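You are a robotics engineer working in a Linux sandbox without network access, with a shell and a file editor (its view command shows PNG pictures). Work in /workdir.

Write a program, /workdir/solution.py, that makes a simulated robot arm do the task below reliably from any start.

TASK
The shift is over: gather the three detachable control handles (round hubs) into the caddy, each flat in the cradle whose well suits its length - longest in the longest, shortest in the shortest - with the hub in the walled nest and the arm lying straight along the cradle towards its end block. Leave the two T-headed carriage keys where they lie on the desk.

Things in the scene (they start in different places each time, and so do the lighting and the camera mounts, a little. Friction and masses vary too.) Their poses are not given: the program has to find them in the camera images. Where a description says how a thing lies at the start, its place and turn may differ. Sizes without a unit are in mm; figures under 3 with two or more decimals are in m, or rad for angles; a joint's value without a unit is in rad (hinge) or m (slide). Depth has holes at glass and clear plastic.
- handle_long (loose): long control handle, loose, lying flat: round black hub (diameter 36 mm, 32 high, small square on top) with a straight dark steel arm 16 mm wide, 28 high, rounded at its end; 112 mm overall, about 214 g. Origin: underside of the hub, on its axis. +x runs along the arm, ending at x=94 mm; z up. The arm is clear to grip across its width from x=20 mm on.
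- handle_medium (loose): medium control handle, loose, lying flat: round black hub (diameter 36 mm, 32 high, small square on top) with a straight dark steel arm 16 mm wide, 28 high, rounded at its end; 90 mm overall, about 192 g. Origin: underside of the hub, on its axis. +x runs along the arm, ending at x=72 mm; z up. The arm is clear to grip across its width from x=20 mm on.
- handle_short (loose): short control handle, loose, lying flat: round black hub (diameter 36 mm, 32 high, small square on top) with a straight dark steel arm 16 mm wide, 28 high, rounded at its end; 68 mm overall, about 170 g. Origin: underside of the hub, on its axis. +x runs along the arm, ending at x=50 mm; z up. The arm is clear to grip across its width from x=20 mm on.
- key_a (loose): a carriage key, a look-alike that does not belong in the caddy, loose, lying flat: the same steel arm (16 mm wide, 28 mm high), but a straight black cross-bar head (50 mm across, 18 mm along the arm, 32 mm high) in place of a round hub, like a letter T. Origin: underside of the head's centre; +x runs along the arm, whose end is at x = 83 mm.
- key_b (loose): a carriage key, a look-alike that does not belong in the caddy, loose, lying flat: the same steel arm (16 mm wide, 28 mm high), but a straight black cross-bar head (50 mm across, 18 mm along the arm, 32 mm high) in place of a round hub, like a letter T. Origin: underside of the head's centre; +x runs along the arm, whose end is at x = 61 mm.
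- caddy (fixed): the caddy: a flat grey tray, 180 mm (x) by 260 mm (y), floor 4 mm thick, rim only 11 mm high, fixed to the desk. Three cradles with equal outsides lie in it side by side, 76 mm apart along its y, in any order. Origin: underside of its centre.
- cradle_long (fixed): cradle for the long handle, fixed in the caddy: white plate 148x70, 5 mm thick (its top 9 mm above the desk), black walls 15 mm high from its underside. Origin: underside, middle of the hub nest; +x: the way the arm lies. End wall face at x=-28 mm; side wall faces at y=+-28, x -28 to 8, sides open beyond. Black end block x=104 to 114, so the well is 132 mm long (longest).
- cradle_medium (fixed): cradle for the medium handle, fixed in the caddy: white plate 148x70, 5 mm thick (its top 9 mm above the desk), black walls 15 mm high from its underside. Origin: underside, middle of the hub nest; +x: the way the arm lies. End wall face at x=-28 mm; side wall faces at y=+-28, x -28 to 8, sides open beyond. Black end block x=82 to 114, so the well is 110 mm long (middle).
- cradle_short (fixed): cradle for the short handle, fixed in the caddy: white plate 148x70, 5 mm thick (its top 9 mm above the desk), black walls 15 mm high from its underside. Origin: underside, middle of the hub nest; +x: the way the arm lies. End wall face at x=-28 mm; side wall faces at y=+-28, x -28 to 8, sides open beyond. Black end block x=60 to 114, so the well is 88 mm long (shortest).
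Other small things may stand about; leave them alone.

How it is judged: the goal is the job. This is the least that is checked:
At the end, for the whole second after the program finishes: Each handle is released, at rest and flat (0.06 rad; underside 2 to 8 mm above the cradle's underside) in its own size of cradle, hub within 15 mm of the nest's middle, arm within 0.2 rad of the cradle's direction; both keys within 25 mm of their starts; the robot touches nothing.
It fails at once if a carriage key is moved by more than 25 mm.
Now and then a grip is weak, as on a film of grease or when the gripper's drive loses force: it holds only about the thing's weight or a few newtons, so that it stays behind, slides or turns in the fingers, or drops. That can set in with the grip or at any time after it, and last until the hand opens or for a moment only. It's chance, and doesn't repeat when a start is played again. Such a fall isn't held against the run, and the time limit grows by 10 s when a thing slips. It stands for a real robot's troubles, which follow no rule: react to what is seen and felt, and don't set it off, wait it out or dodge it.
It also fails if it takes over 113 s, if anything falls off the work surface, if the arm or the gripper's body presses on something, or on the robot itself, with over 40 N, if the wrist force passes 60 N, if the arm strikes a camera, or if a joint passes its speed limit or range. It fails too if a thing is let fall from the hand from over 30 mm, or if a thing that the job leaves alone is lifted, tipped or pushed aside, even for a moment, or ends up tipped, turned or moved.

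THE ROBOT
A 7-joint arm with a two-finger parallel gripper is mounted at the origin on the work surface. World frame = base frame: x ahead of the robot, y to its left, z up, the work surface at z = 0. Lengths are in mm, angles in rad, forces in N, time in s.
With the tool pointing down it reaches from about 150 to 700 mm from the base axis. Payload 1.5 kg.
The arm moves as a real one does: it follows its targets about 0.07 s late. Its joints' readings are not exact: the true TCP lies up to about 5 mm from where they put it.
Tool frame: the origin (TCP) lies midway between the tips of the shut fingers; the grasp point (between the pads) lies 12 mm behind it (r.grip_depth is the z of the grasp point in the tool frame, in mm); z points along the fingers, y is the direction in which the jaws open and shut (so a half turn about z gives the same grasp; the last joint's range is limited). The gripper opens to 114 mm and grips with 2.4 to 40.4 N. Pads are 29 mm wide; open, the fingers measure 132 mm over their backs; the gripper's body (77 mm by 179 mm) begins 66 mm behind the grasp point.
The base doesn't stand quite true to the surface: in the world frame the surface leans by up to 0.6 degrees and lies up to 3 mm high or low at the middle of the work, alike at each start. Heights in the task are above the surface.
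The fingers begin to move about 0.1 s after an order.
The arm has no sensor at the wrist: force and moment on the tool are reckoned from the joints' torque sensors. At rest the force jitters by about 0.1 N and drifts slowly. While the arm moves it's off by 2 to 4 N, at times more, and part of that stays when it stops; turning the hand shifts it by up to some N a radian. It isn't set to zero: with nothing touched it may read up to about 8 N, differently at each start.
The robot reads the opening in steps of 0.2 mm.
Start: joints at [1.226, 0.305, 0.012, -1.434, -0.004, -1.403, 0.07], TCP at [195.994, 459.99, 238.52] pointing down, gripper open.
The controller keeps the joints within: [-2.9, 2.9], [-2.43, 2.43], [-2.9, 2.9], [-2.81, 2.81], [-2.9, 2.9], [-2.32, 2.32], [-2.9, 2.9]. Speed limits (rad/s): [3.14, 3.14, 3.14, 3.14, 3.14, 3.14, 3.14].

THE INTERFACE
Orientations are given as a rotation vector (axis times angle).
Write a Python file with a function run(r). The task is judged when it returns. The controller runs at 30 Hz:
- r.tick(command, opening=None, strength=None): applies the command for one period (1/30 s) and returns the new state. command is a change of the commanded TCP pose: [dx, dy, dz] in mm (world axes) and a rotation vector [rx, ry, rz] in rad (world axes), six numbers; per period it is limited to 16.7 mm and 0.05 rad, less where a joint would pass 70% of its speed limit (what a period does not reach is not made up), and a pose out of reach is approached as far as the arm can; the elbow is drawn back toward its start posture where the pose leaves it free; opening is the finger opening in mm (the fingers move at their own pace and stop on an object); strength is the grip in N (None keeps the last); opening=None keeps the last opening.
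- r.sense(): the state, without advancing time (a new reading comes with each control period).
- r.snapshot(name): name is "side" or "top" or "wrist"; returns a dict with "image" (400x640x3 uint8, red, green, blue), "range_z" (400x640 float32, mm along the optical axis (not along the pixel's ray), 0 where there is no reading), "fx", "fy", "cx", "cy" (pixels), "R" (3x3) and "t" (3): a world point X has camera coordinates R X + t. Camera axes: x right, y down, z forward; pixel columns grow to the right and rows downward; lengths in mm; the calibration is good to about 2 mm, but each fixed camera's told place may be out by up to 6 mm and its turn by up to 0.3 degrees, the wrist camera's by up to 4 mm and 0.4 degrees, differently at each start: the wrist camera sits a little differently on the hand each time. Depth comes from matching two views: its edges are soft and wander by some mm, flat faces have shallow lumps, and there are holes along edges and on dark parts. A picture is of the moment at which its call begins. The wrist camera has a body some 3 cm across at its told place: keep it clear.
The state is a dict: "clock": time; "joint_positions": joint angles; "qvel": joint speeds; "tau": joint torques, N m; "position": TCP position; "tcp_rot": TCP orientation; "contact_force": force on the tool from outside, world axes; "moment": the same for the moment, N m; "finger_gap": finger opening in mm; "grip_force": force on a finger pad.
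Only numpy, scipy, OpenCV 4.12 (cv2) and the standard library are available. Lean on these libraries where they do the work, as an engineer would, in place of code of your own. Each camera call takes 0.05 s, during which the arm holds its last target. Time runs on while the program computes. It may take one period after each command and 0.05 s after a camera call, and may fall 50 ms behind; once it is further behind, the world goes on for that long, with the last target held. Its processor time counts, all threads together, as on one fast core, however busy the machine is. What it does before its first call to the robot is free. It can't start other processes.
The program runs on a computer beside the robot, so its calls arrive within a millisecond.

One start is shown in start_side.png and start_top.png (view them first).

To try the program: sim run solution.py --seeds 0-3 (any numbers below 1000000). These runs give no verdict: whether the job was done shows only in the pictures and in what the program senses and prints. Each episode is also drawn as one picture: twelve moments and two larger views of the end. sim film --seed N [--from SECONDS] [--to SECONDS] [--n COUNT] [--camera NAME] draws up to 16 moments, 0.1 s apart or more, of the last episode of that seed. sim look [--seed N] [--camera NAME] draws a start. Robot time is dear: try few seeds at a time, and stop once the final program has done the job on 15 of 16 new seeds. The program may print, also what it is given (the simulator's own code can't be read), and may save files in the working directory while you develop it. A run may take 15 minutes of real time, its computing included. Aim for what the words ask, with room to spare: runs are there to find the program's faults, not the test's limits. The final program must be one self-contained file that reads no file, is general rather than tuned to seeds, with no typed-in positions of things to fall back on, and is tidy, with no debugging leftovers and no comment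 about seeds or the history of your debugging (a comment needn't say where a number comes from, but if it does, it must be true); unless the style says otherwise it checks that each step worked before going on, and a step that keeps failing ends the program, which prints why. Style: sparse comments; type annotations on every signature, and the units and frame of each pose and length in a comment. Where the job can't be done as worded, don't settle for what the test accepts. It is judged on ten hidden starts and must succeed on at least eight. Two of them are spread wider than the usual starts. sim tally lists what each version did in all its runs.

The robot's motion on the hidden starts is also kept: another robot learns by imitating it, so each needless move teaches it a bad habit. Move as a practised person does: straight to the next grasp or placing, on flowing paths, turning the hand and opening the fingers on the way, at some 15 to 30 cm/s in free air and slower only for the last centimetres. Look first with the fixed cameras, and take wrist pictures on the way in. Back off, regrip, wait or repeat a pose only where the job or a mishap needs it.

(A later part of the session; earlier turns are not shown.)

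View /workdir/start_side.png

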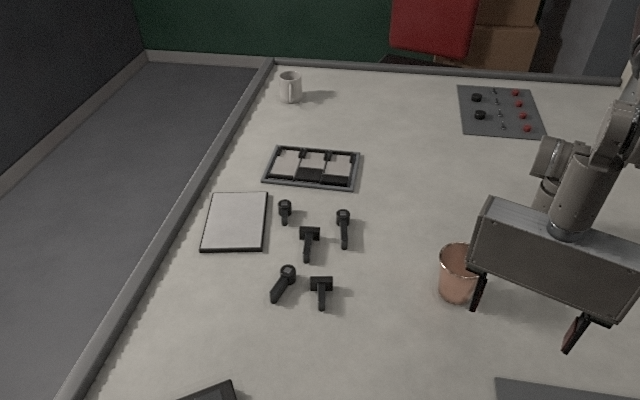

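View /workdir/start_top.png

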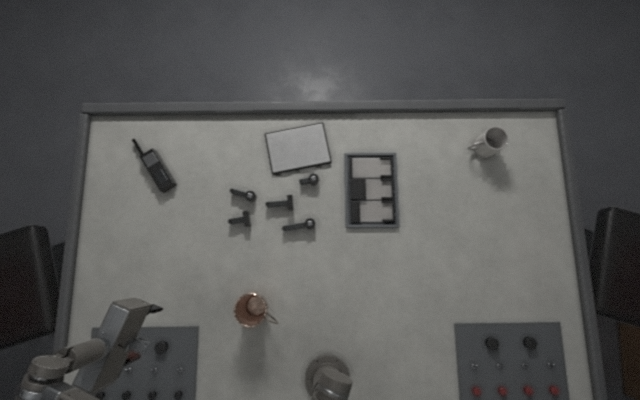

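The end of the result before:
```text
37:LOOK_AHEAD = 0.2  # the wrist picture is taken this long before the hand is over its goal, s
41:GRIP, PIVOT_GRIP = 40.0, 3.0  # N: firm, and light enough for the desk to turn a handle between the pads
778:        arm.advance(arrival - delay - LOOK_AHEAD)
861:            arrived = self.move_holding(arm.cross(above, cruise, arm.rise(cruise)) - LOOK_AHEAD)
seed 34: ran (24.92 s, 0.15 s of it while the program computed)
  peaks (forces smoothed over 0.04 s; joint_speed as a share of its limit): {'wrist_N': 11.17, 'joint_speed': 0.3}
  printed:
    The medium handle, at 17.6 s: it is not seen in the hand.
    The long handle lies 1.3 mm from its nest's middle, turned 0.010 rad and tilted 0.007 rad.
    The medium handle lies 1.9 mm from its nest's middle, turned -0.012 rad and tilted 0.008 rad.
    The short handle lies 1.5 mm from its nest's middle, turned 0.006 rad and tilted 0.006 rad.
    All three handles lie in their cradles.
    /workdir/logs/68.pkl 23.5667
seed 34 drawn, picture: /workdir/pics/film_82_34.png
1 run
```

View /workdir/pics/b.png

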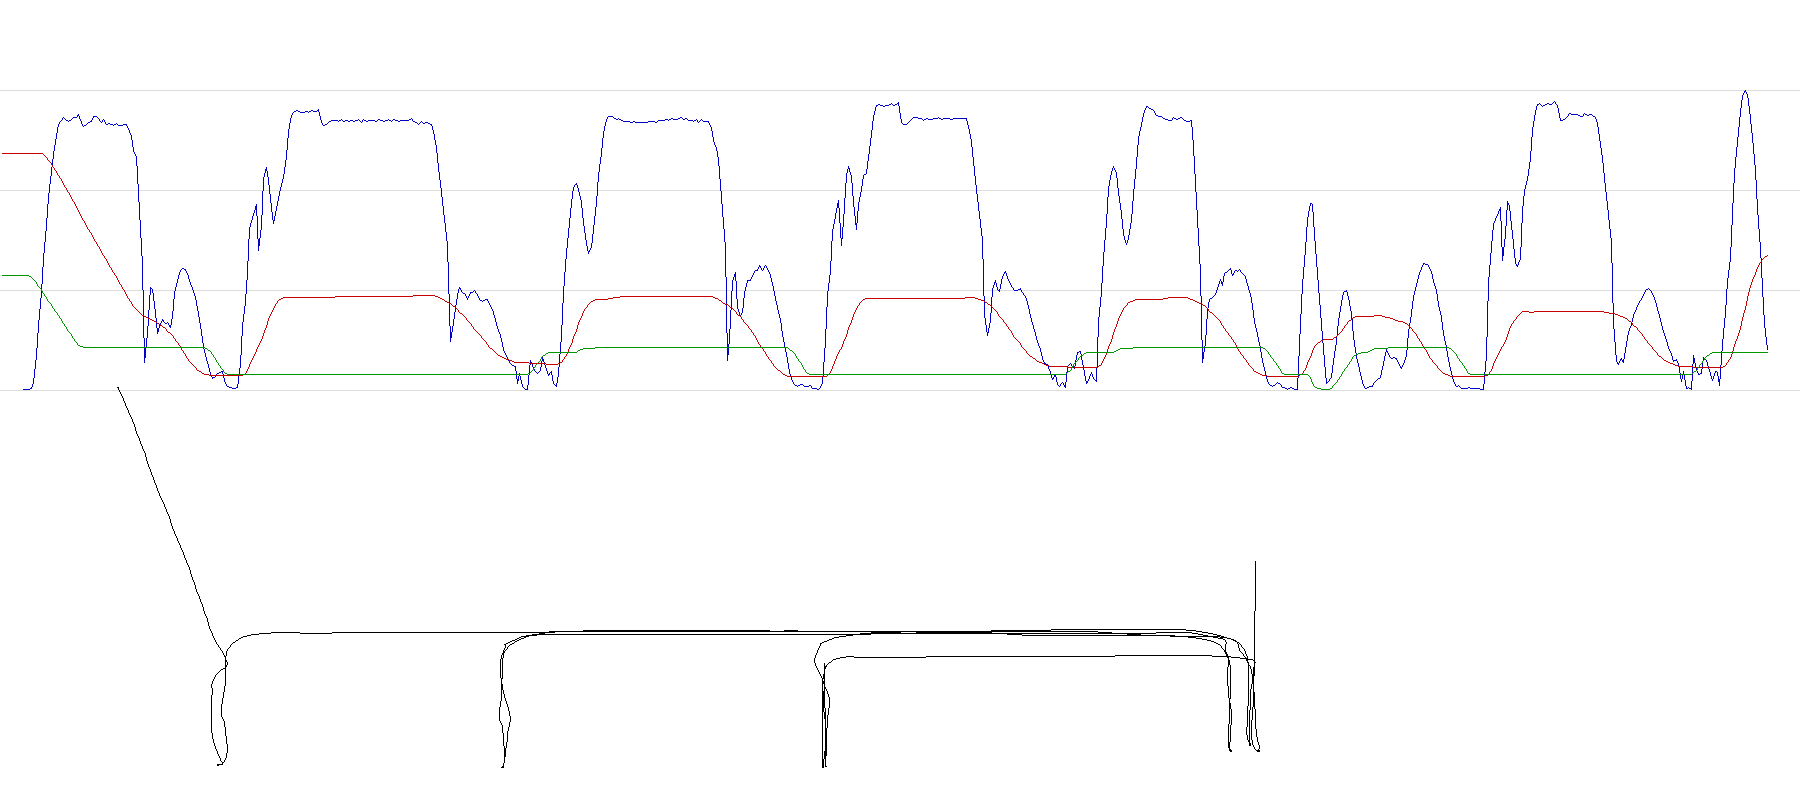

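```bash
cd /workdir && md5sum solution.py && sim run solution.py --seeds 100-103
```

```text
7136dca225a80b7b0dc9209a5f909c62  solution.py
seed 100: ran (21.23 s, 0.15 s of it while the program computed)
  peaks (forces smoothed over 0.04 s; joint_speed as a share of its limit): {'wrist_N': 9.86, 'joint_speed': 0.31}
  printed:
    The long handle lies 1.9 mm from its nest's middle, turned -0.004 rad and tilted 0.003 rad.
    The medium handle lies 0.9 mm from its nest's middle, turned -0.006 rad and tilted 0.012 rad.
    The short handle lies 1.3 mm from its nest's middle, turned -0.013 rad and tilted 0.010 rad.
    All three handles lie in their cradles.
seed 101: ran (23.09 s, 0.14 s of it while the program computed)
  peaks (forces smoothed over 0.04 s; joint_speed as a share of its limit): {'wrist_N': 7.57, 'joint_speed': 0.28}
  printed:
    The long handle lies 1.2 mm from its nest's middle, turned 0.008 rad and tilted 0.009 rad.
    The medium handle lies 1.4 mm from its nest's middle, turned 0.005 rad and tilted 0.008 rad.
    The short handle lies 1.9 mm from its nest's middle, turned -0.004 rad and tilted 0.009 rad.
    All three handles lie in their cradles.
seed 102: ran (26.52 s, 0.22 s of it while the program computed)
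  peaks (forces smoothed over 0.04 s; joint_speed as a share of its limit): {'wrist_N': 12.98, 'joint_speed': 0.27}
  printed:
    The short handle, at 18.1 s: it is not in the fingers.
    The long handle lies 0.8 mm from its nest's middle, turned 0.002 rad and tilted 0.017 rad.
    The medium handle lies 1.2 mm from its nest's middle, turned 0.008 rad and tilted 0.008 rad.
    The short handle lies 1.2 mm from its nest's middle, turned -0.004 rad and tilted 0.001 rad.
    All three handles lie in their cradles.
seed 103: ran (23.59 s, 0.17 s of it while the program computed)
  peaks (forces smoothed over 0.04 s; joint_speed as a share of its limit): {'wrist_N': 5.84, 'joint_speed': 0.33}
  printed:
    The long handle lies 1.5 mm from its nest's middle, turned -0.005 rad and tilted 0.011 rad.
    The medium handle lies 1.2 mm from its nest's middle, turned -0.008 rad and tilted 0.008 rad.
    The short handle lies 0.6 mm from its nest's middle, turned -0.003 rad and tilted 0.009 rad.
    All three handles lie in their cradles.
seed 100 drawn, picture: /workdir/pics/film_86_100.png
seed 101 drawn, picture: /workdir/pics/film_86_101.png
seed 102 drawn, picture: /workdir/pics/film_86_102.png
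seed 103 drawn, picture: /workdir/pics/film_86_103.png
4 run
```

View /workdir/pics/film_86_102.png

```bash
cd /workdir && sim run solution.py --seeds 104-107
```

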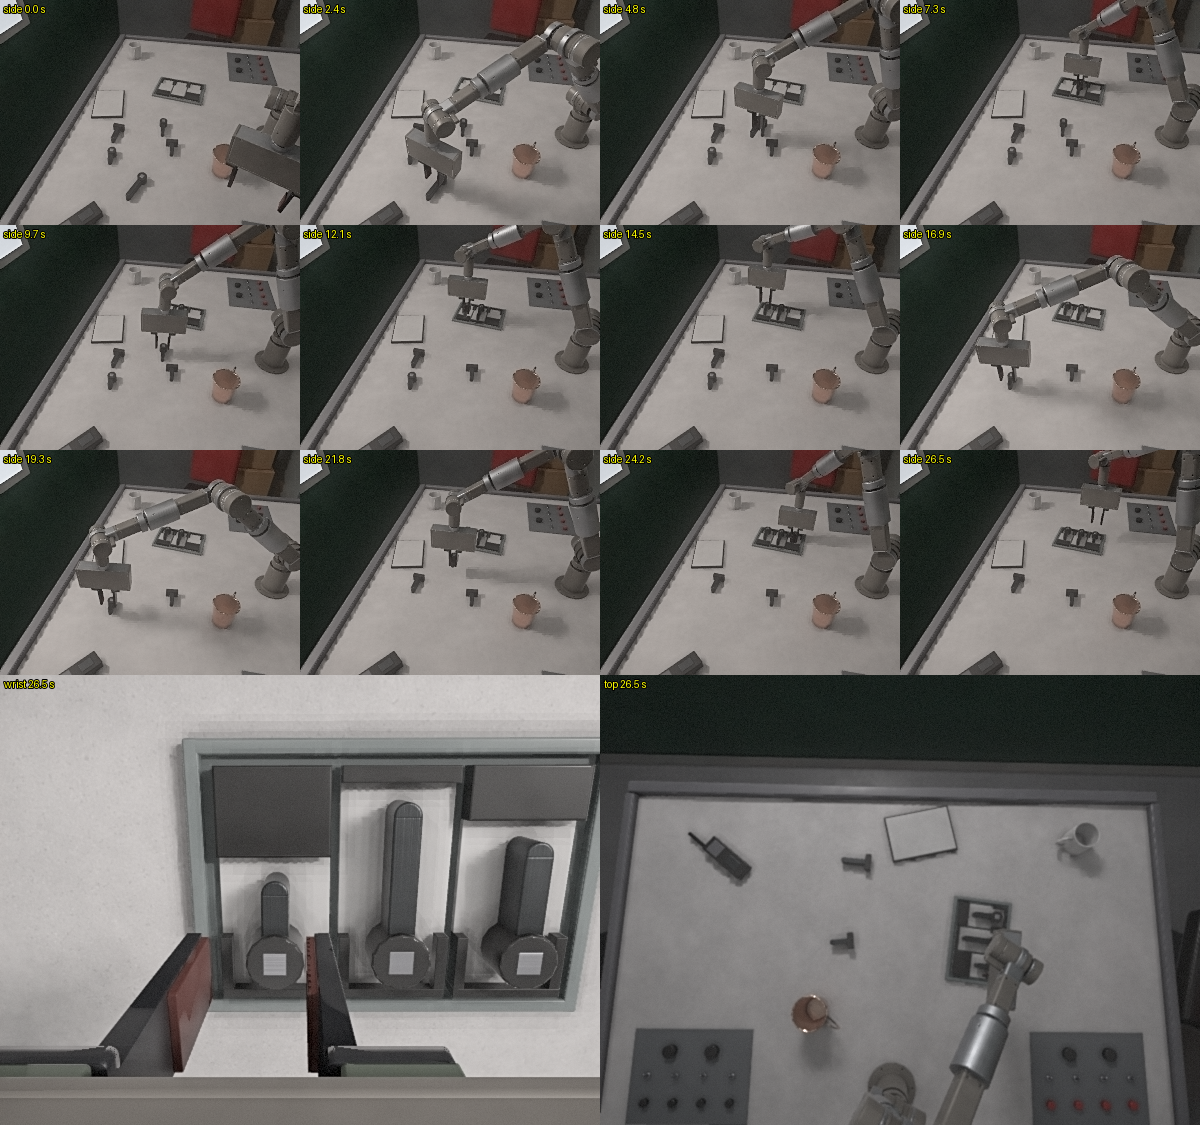

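```text
seed 104: ran (23.09 s, 0.14 s of it while the program computed)
  peaks (forces smoothed over 0.04 s; joint_speed as a share of its limit): {'wrist_N': 12.06, 'joint_speed': 0.29}
  printed:
    The long handle lies 0.6 mm from its nest's middle, turned 0.007 rad and tilted 0.003 rad.
    The medium handle lies 3.7 mm from its nest's middle, turned 0.012 rad and tilted 0.016 rad.
    The short handle lies 1.2 mm from its nest's middle, turned 0.000 rad and tilted 0.018 rad.
    All three handles lie in their cradles.
seed 105: ran (22.07 s, 0.12 s of it while the program computed)
  peaks (forces smoothed over 0.04 s; joint_speed as a share of its limit): {'wrist_N': 12.59, 'joint_speed': 0.29}
  printed:
    The long handle lies 0.3 mm from its nest's middle, turned 0.018 rad and tilted 0.008 rad.
    The medium handle lies 0.8 mm from its nest's middle, turned 0.009 rad and tilted 0.010 rad.
    The short handle lies 1.7 mm from its nest's middle, turned 0.009 rad and tilted 0.009 rad.
    All three handles lie in their cradles.
seed 106: ran (21.56 s, 0.14 s of it while the program computed)
  peaks (forces smoothed over 0.04 s; joint_speed as a share of its limit): {'wrist_N': 7.42, 'joint_speed': 0.29}
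  printed:
    The long handle lies 0.3 mm from its nest's middle, turned -0.012 rad and tilted 0.008 rad.
    The medium handle lies 0.4 mm from its nest's middle, turned -0.000 rad and tilted 0.009 rad.
    The short handle lies 1.3 mm from its nest's middle, turned -0.010 rad and tilted 0.007 rad.
    All three handles lie in their cradles.
seed 107: ran (23.27 s, 0.15 s of it while the program computed)
  peaks (forces smoothed over 0.04 s; joint_speed as a share of its limit): {'wrist_N': 8.29, 'joint_speed': 0.34}
  printed:
    The long handle lies 0.6 mm from its nest's middle, turned 0.009 rad and tilted 0.011 rad.
    The medium handle lies 1.5 mm from its nest's middle, turned 0.014 rad and tilted 0.007 rad.
    The short handle lies 0.2 mm from its nest's middle, turned -0.004 rad and tilted 0.004 rad.
    All three handles lie in their cradles.
seed 104 drawn, picture: /workdir/pics/film_90_104.png
seed 105 drawn, picture: /workdir/pics/film_90_105.png
seed 106 drawn, picture: /workdir/pics/film_90_106.png
seed 107 drawn, picture: /workdir/pics/film_90_107.png
4 run
```

```bash
cd /workdir && sim run solution.py --seeds 108-111
```

```bash
cd /workdir && sim run solution.py --seeds 112-115
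```

```text
seed 108: ran (23.16 s, 0.14 s of it while the program computed)
  peaks (forces smoothed over 0.04 s; joint_speed as a share of its limit): {'wrist_N': 9.08, 'joint_speed': 0.38}
  printed:
    The long handle lies 3.6 mm from its nest's middle, turned -0.004 rad and tilted 0.002 rad.
    The medium handle lies 1.3 mm from its nest's middle, turned -0.007 rad and tilted 0.004 rad.
    The short handle lies 0.7 mm from its nest's middle, turned 0.022 rad and tilted 0.002 rad.
    All three handles lie in their cradles.
seed 109: ran (23.49 s, 0.17 s of it while the program computed)
  peaks (forces smoothed over 0.04 s; joint_speed as a share of its limit): {'wrist_N': 7.91, 'joint_speed': 0.24}
  printed:
    The long handle lies 4.0 mm from its nest's middle, turned -0.009 rad and tilted 0.004 rad.
    The medium handle lies 1.1 mm from its nest's middle, turned -0.002 rad and tilted 0.005 rad.
    The short handle lies 3.4 mm from its nest's middle, turned 0.014 rad and tilted 0.006 rad.
    All three handles lie in their cradles.
seed 110: ran (20.54 s, 0.16 s of it while the program computed)
  peaks (forces smoothed over 0.04 s; joint_speed as a share of its limit): {'wrist_N': 9.94, 'joint_speed': 0.22}
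  printed:
    The long handle lies 2.5 mm from its nest's middle, turned 0.001 rad and tilted 0.008 rad.
    The medium handle lies 3.5 mm from its nest's middle, turned -0.006 rad and tilted 0.003 rad.
    The short handle lies 1.5 mm from its nest's middle, turned -0.006 rad and tilted 0.004 rad.
    All three handles lie in their cradles.
seed 111: ran (26.17 s, 0.23 s of it while the program computed)
  peaks (forces smoothed over 0.04 s; joint_speed as a share of its limit): {'wrist_N': 7.56, 'joint_speed': 0.38}
  printed:
    The short handle, at 17.5 s: it is not in the fingers.
    The long handle lies 2.6 mm from its nest's middle, turned 0.001 rad and tilted 0.010 rad.
    The medium handle lies 2.4 mm from its nest's middle, turned 0.002 rad and tilted 0.004 rad.
    The short handle lies 0.7 mm from its nest's middle, turned 0.002 rad and tilted 0.007 rad.
    All three handles lie in their cradles.
seed 108 drawn, picture: /workdir/pics/film_94_108.png
seed 109 drawn, picture: /workdir/pics/film_94_109.png
seed 110 drawn, picture: /workdir/pics/film_94_110.png
seed 111 drawn, picture: /workdir/pics/film_94_111.png
4 run
```

```text
seed 112: ran (22.08 s, 0.17 s of it while the program computed)
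  peaks (forces smoothed over 0.04 s; joint_speed as a share of its limit): {'wrist_N': 7.27, 'joint_speed': 0.27}
  printed:
    The long handle lies 1.7 mm from its nest's middle, turned 0.008 rad and tilted 0.006 rad.
    The medium handle lies 0.4 mm from its nest's middle, turned 0.003 rad and tilted 0.004 rad.
    The short handle lies 1.6 mm from its nest's middle, turned 0.006 rad and tilted 0.010 rad.
    All three handles lie in their cradles.
seed 113: ran (23.29 s, 0.14 s of it while the program computed)
  peaks (forces smoothed over 0.04 s; joint_speed as a share of its limit): {'wrist_N': 7.91, 'joint_speed': 0.38}
  printed:
    The long handle lies 0.6 mm from its nest's middle, turned 0.003 rad and tilted 0.013 rad.
    The medium handle lies 0.7 mm from its nest's middle, turned 0.010 rad and tilted 0.005 rad.
    The short handle lies 0.8 mm from its nest's middle, turned -0.016 rad and tilted 0.006 rad.
    All three handles lie in their cradles.
seed 114: ran (23.61 s, 0.12 s of it while the program computed)
  peaks (forces smoothed over 0.04 s; joint_speed as a share of its limit): {'wrist_N': 10.34, 'joint_speed': 0.35}
  printed:
    The long handle lies 3.6 mm from its nest's middle, turned -0.000 rad and tilted 0.004 rad.
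    The medium handle lies 1.6 mm from its nest's middle, turned 0.004 rad and tilted 0.002 rad.
    The short handle lies 4.7 mm from its nest's middle, turned 0.028 rad and tilted 0.003 rad.
    All three handles lie in their cradles.
seed 115: ran (23.34 s, 0.16 s of it while the program computed)
  peaks (forces smoothed over 0.04 s; joint_speed as a share of its limit): {'wrist_N': 8.82, 'joint_speed': 0.26}
  printed:
    The long handle lies 2.1 mm from its nest's middle, turned 0.007 rad and tilted 0.004 rad.
    The medium handle lies 1.0 mm from its nest's middle, turned 0.006 rad and tilted 0.005 rad.
    The short handle lies 0.4 mm from its nest's middle, turned 0.003 rad and tilted 0.007 rad.
    All three handles lie in their cradles.
seed 112 drawn, picture: /workdir/pics/film_98_112.png
seed 113 drawn, picture: /workdir/pics/film_98_113.png
seed 114 drawn, picture: /workdir/pics/film_98_114.png
seed 115 drawn, picture: /workdir/pics/film_98_115.png
4 run
```

```bash
cd /workdir && cat > mont.py <<'E'
import cv2,glob,numpy as np
W=[];S=[]
for s in range(100,116):
    im=cv2.imread(glob.glob(f'pics/film_*_{s}.png')[-1])
    w=cv2.resize(im[675:,:600],(440,330),interpolation=cv2.INTER_AREA);cv2.putText(w,str(s),(5,320),0,.7,(0,255,255),2);W.append(w)
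    a,b=[cv2.cvtColor(x,cv2.COLOR_BGR2GRAY) for x in (im[:225,:300],im[450:675,900:])]
    o=cv2.resize(np.dstack([b,b,a]),(480,360),interpolation=cv2.INTER_CUBIC);cv2.putText(o,str(s),(5,350),0,.7,(0,255,255),2);S.append(o)
for n,L in(('a',W),('b',S)): cv2.imwrite(f'pics/{n}.png',np.vstack([np.hstack(L[i:i+4]) for i in range(0,16,4)]))
E
python3 mont.py; sim tally | tail -15; md5sum solution.py; awk 'length>120' solution.py | wc -l; grep -n "open(\|seed" solution.py
```

View /workdir/pics/a.png

View /workdir/pics/b.png

```text
versions 1-6: 50 runs
version 7, tip.py: 3 runs, on seeds 2-4; peak wrist force 7 N, highest fall 0 mm, largest shift of a thing to be left alone 0 mm
version 8, tip.py: 3 runs, on seeds 2-4; peak wrist force 7 N, highest fall 0 mm, largest shift of a thing to be left alone 0 mm
version 9, tip.py: 3 runs, on seeds 2-4; peak wrist force 9 N, highest fall 2 mm, largest shift of a thing to be left alone 0 mm
version 10, tip.py: 4 runs, on seeds 5-8; peak wrist force 21 N, highest fall 3 mm, largest shift of a thing to be left alone 0 mm
version 11, tip.py: 3 runs, on seeds 5-7; peak wrist force 19 N, highest fall 4 mm, largest shift of a thing to be left alone 1 mm
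version 12, tip.py: 4 runs, on seeds 5-8; peak wrist force 7 N, highest fall 2 mm, largest shift of a thing to be left alone 5 mm
version 13, tip.py: 4 runs, on seeds 5-7,9; peak wrist force 6 N, highest fall 1 mm, largest shift of a thing to be left alone 0 mm
version 14, tip.py: 3 runs, on seeds 5,7; peak wrist force 8 N, highest fall 1 mm, largest shift of a thing to be left alone 0 mm
version 15, flip.py: 1 runs, on seeds 20; peak wrist force 9 N, highest fall 2 mm, largest shift of a thing to be left alone 0 mm
version 16, flip.py: 1 runs, on seeds 20; peak wrist force 7 N, highest fall 0 mm, largest shift of a thing to be left alone 0 mm
version 17, dev.py: 3 runs, on seeds 32-34; peak wrist force 11 N, highest fall 0 mm, largest shift of a thing to be left alone 0 mm
version 18, solution.py as it stands: 16 runs, on seeds 100-115; peak wrist force 13 N, highest fall 0 mm, largest shift of a thing to be left alone 0 mm
7136dca225a80b7b0dc9209a5f909c62  solution.py
0
```

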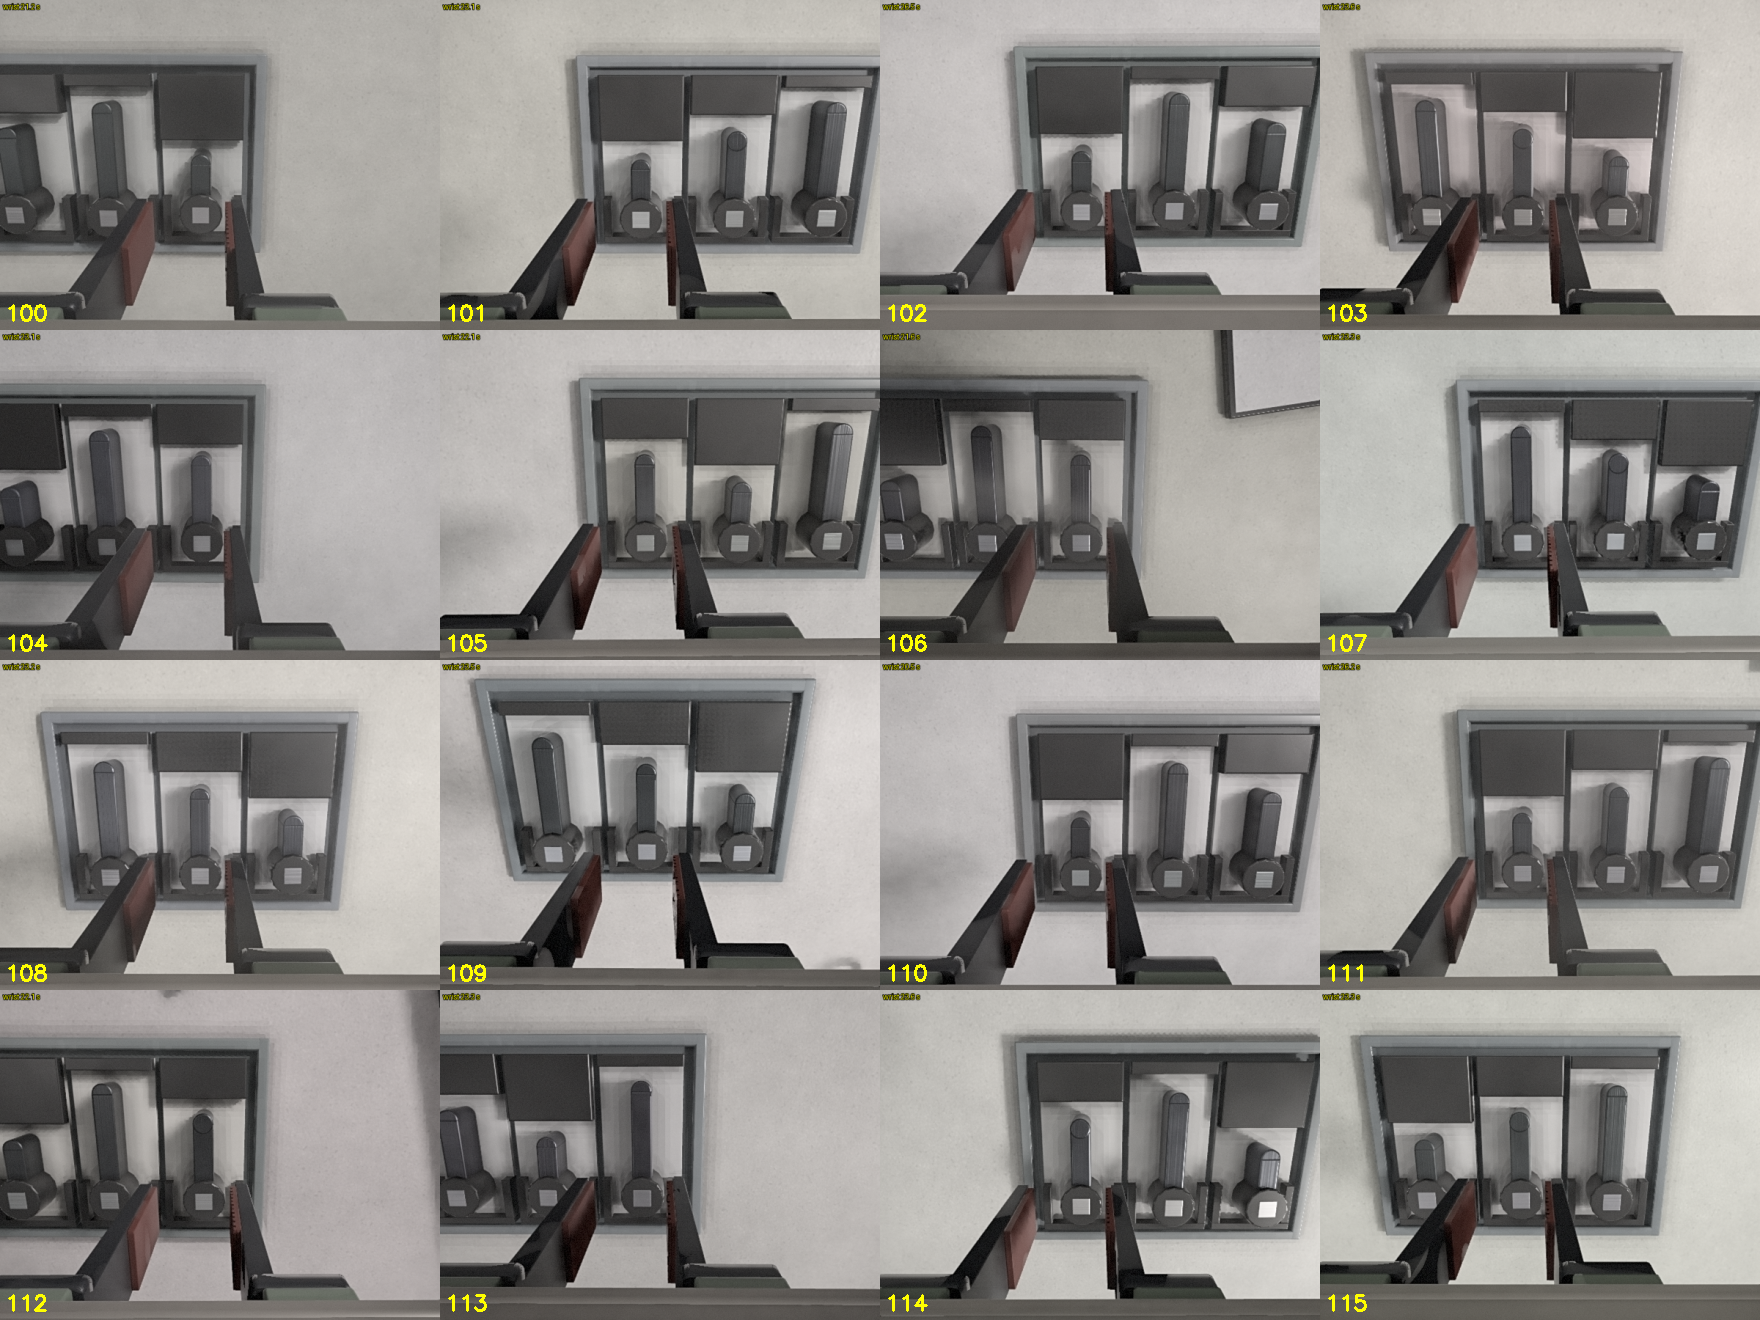

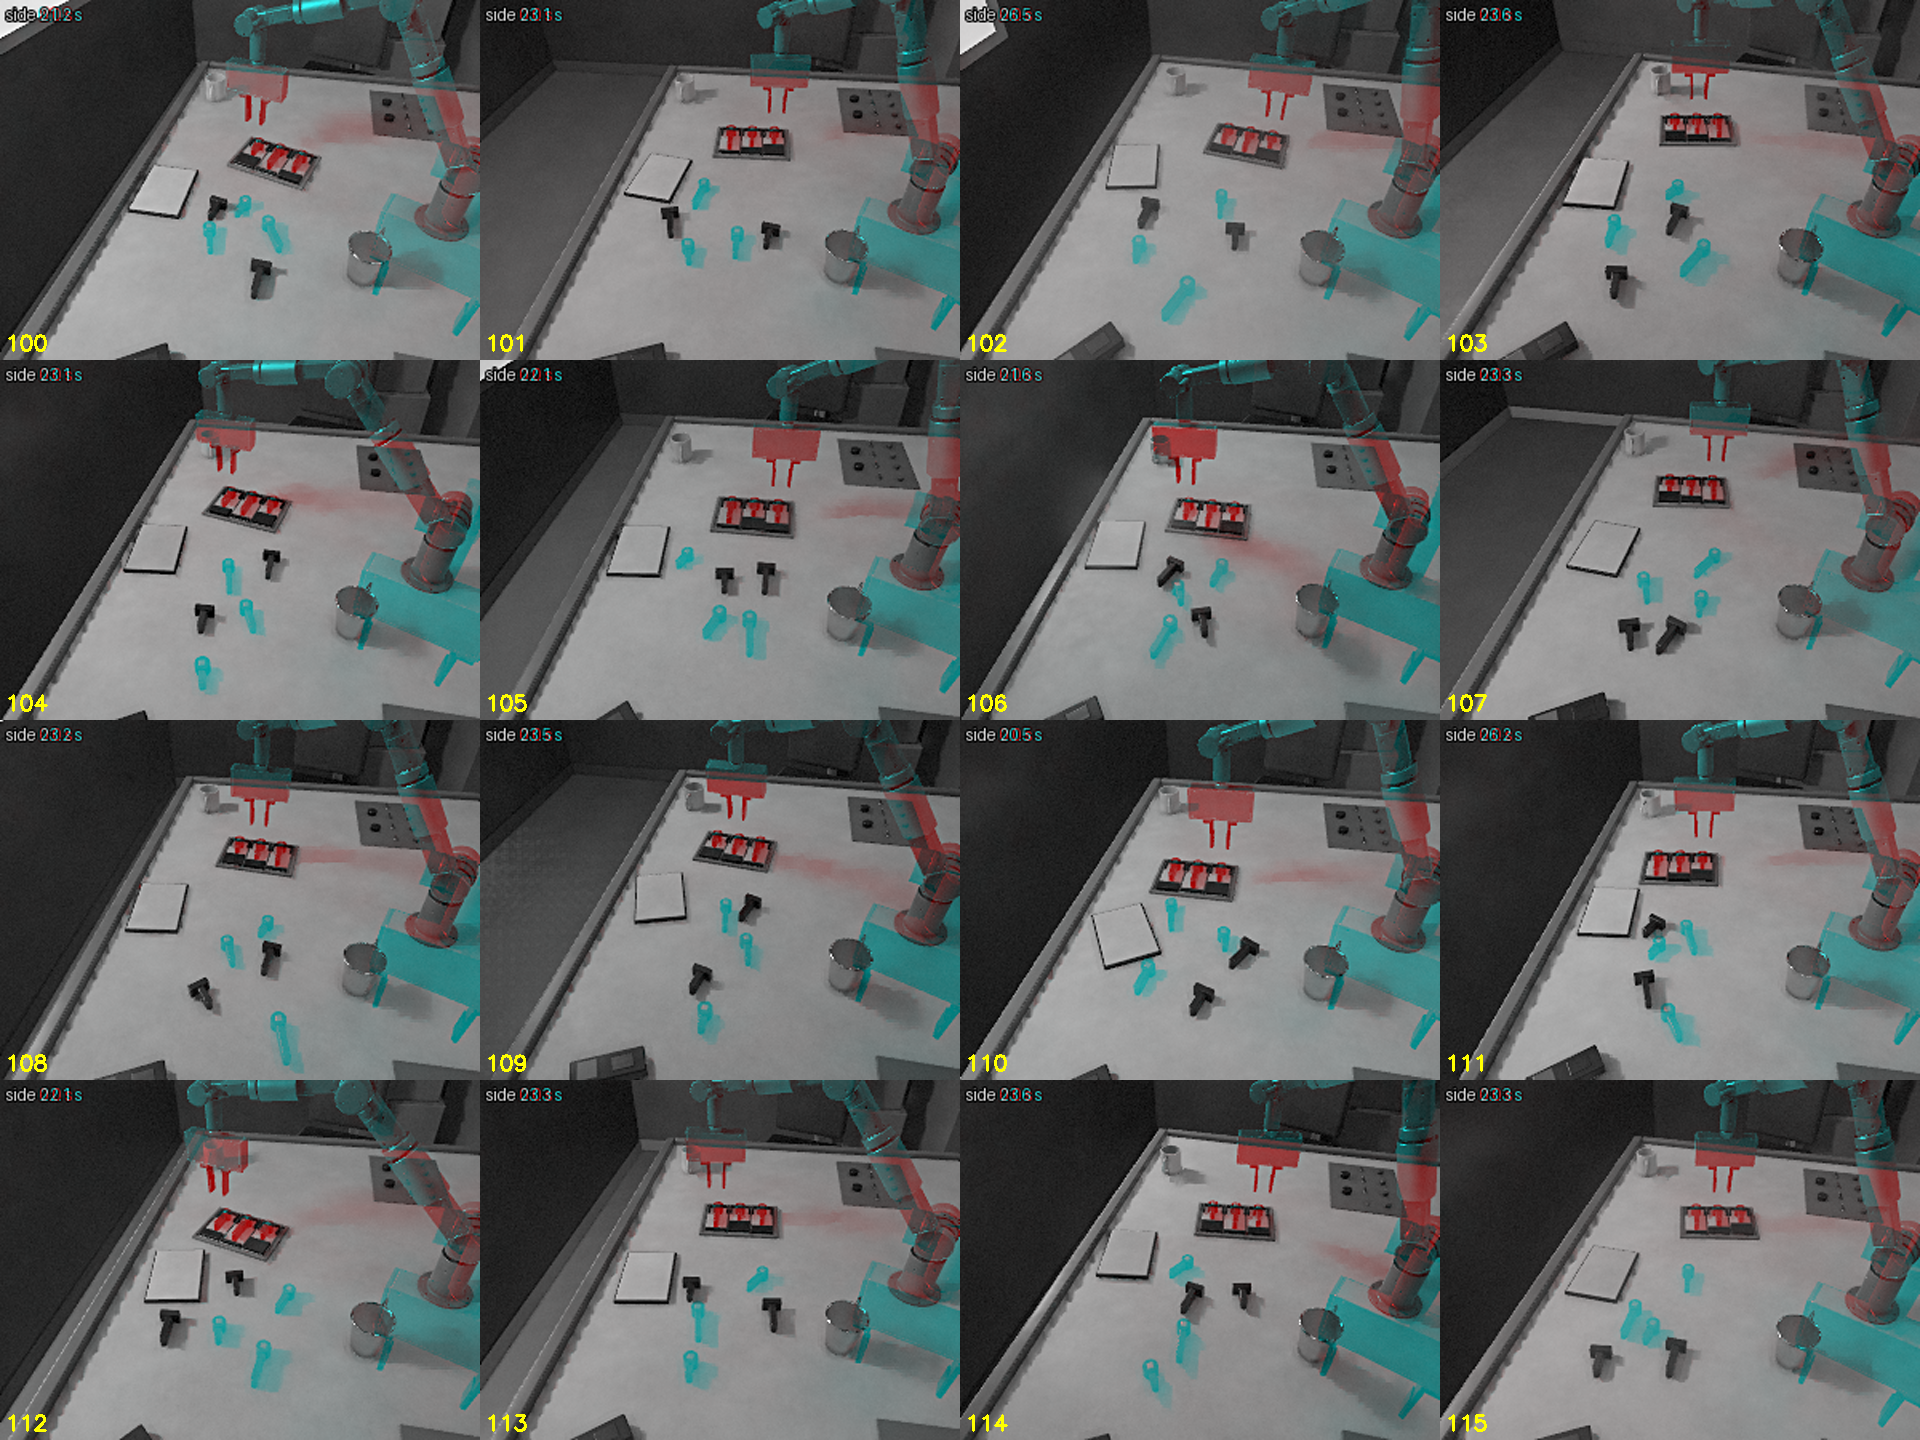

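```bash
cd /workdir && sim tally --help 2>&1 | head -20; sim tally | head -5
```

```text
usage: sim tally [-h] [program]

positional arguments:
  program

options:
  -h, --help  show this help message and exit
versions 1-6: 50 runs
version 7, tip.py: 3 runs, on seeds 2-4; peak wrist force 7 N, highest fall 0 mm, largest shift of a thing to be left alone 0 mm
version 8, tip.py: 3 runs, on seeds 2-4; peak wrist force 7 N, highest fall 0 mm, largest shift of a thing to be left alone 0 mm
version 9, tip.py: 3 runs, on seeds 2-4; peak wrist force 9 N, highest fall 2 mm, largest shift of a thing to be left alone 0 mm
version 10, tip.py: 4 runs, on seeds 5-8; peak wrist force 21 N, highest fall 3 mm, largest shift of a thing to be left alone 0 mm
```

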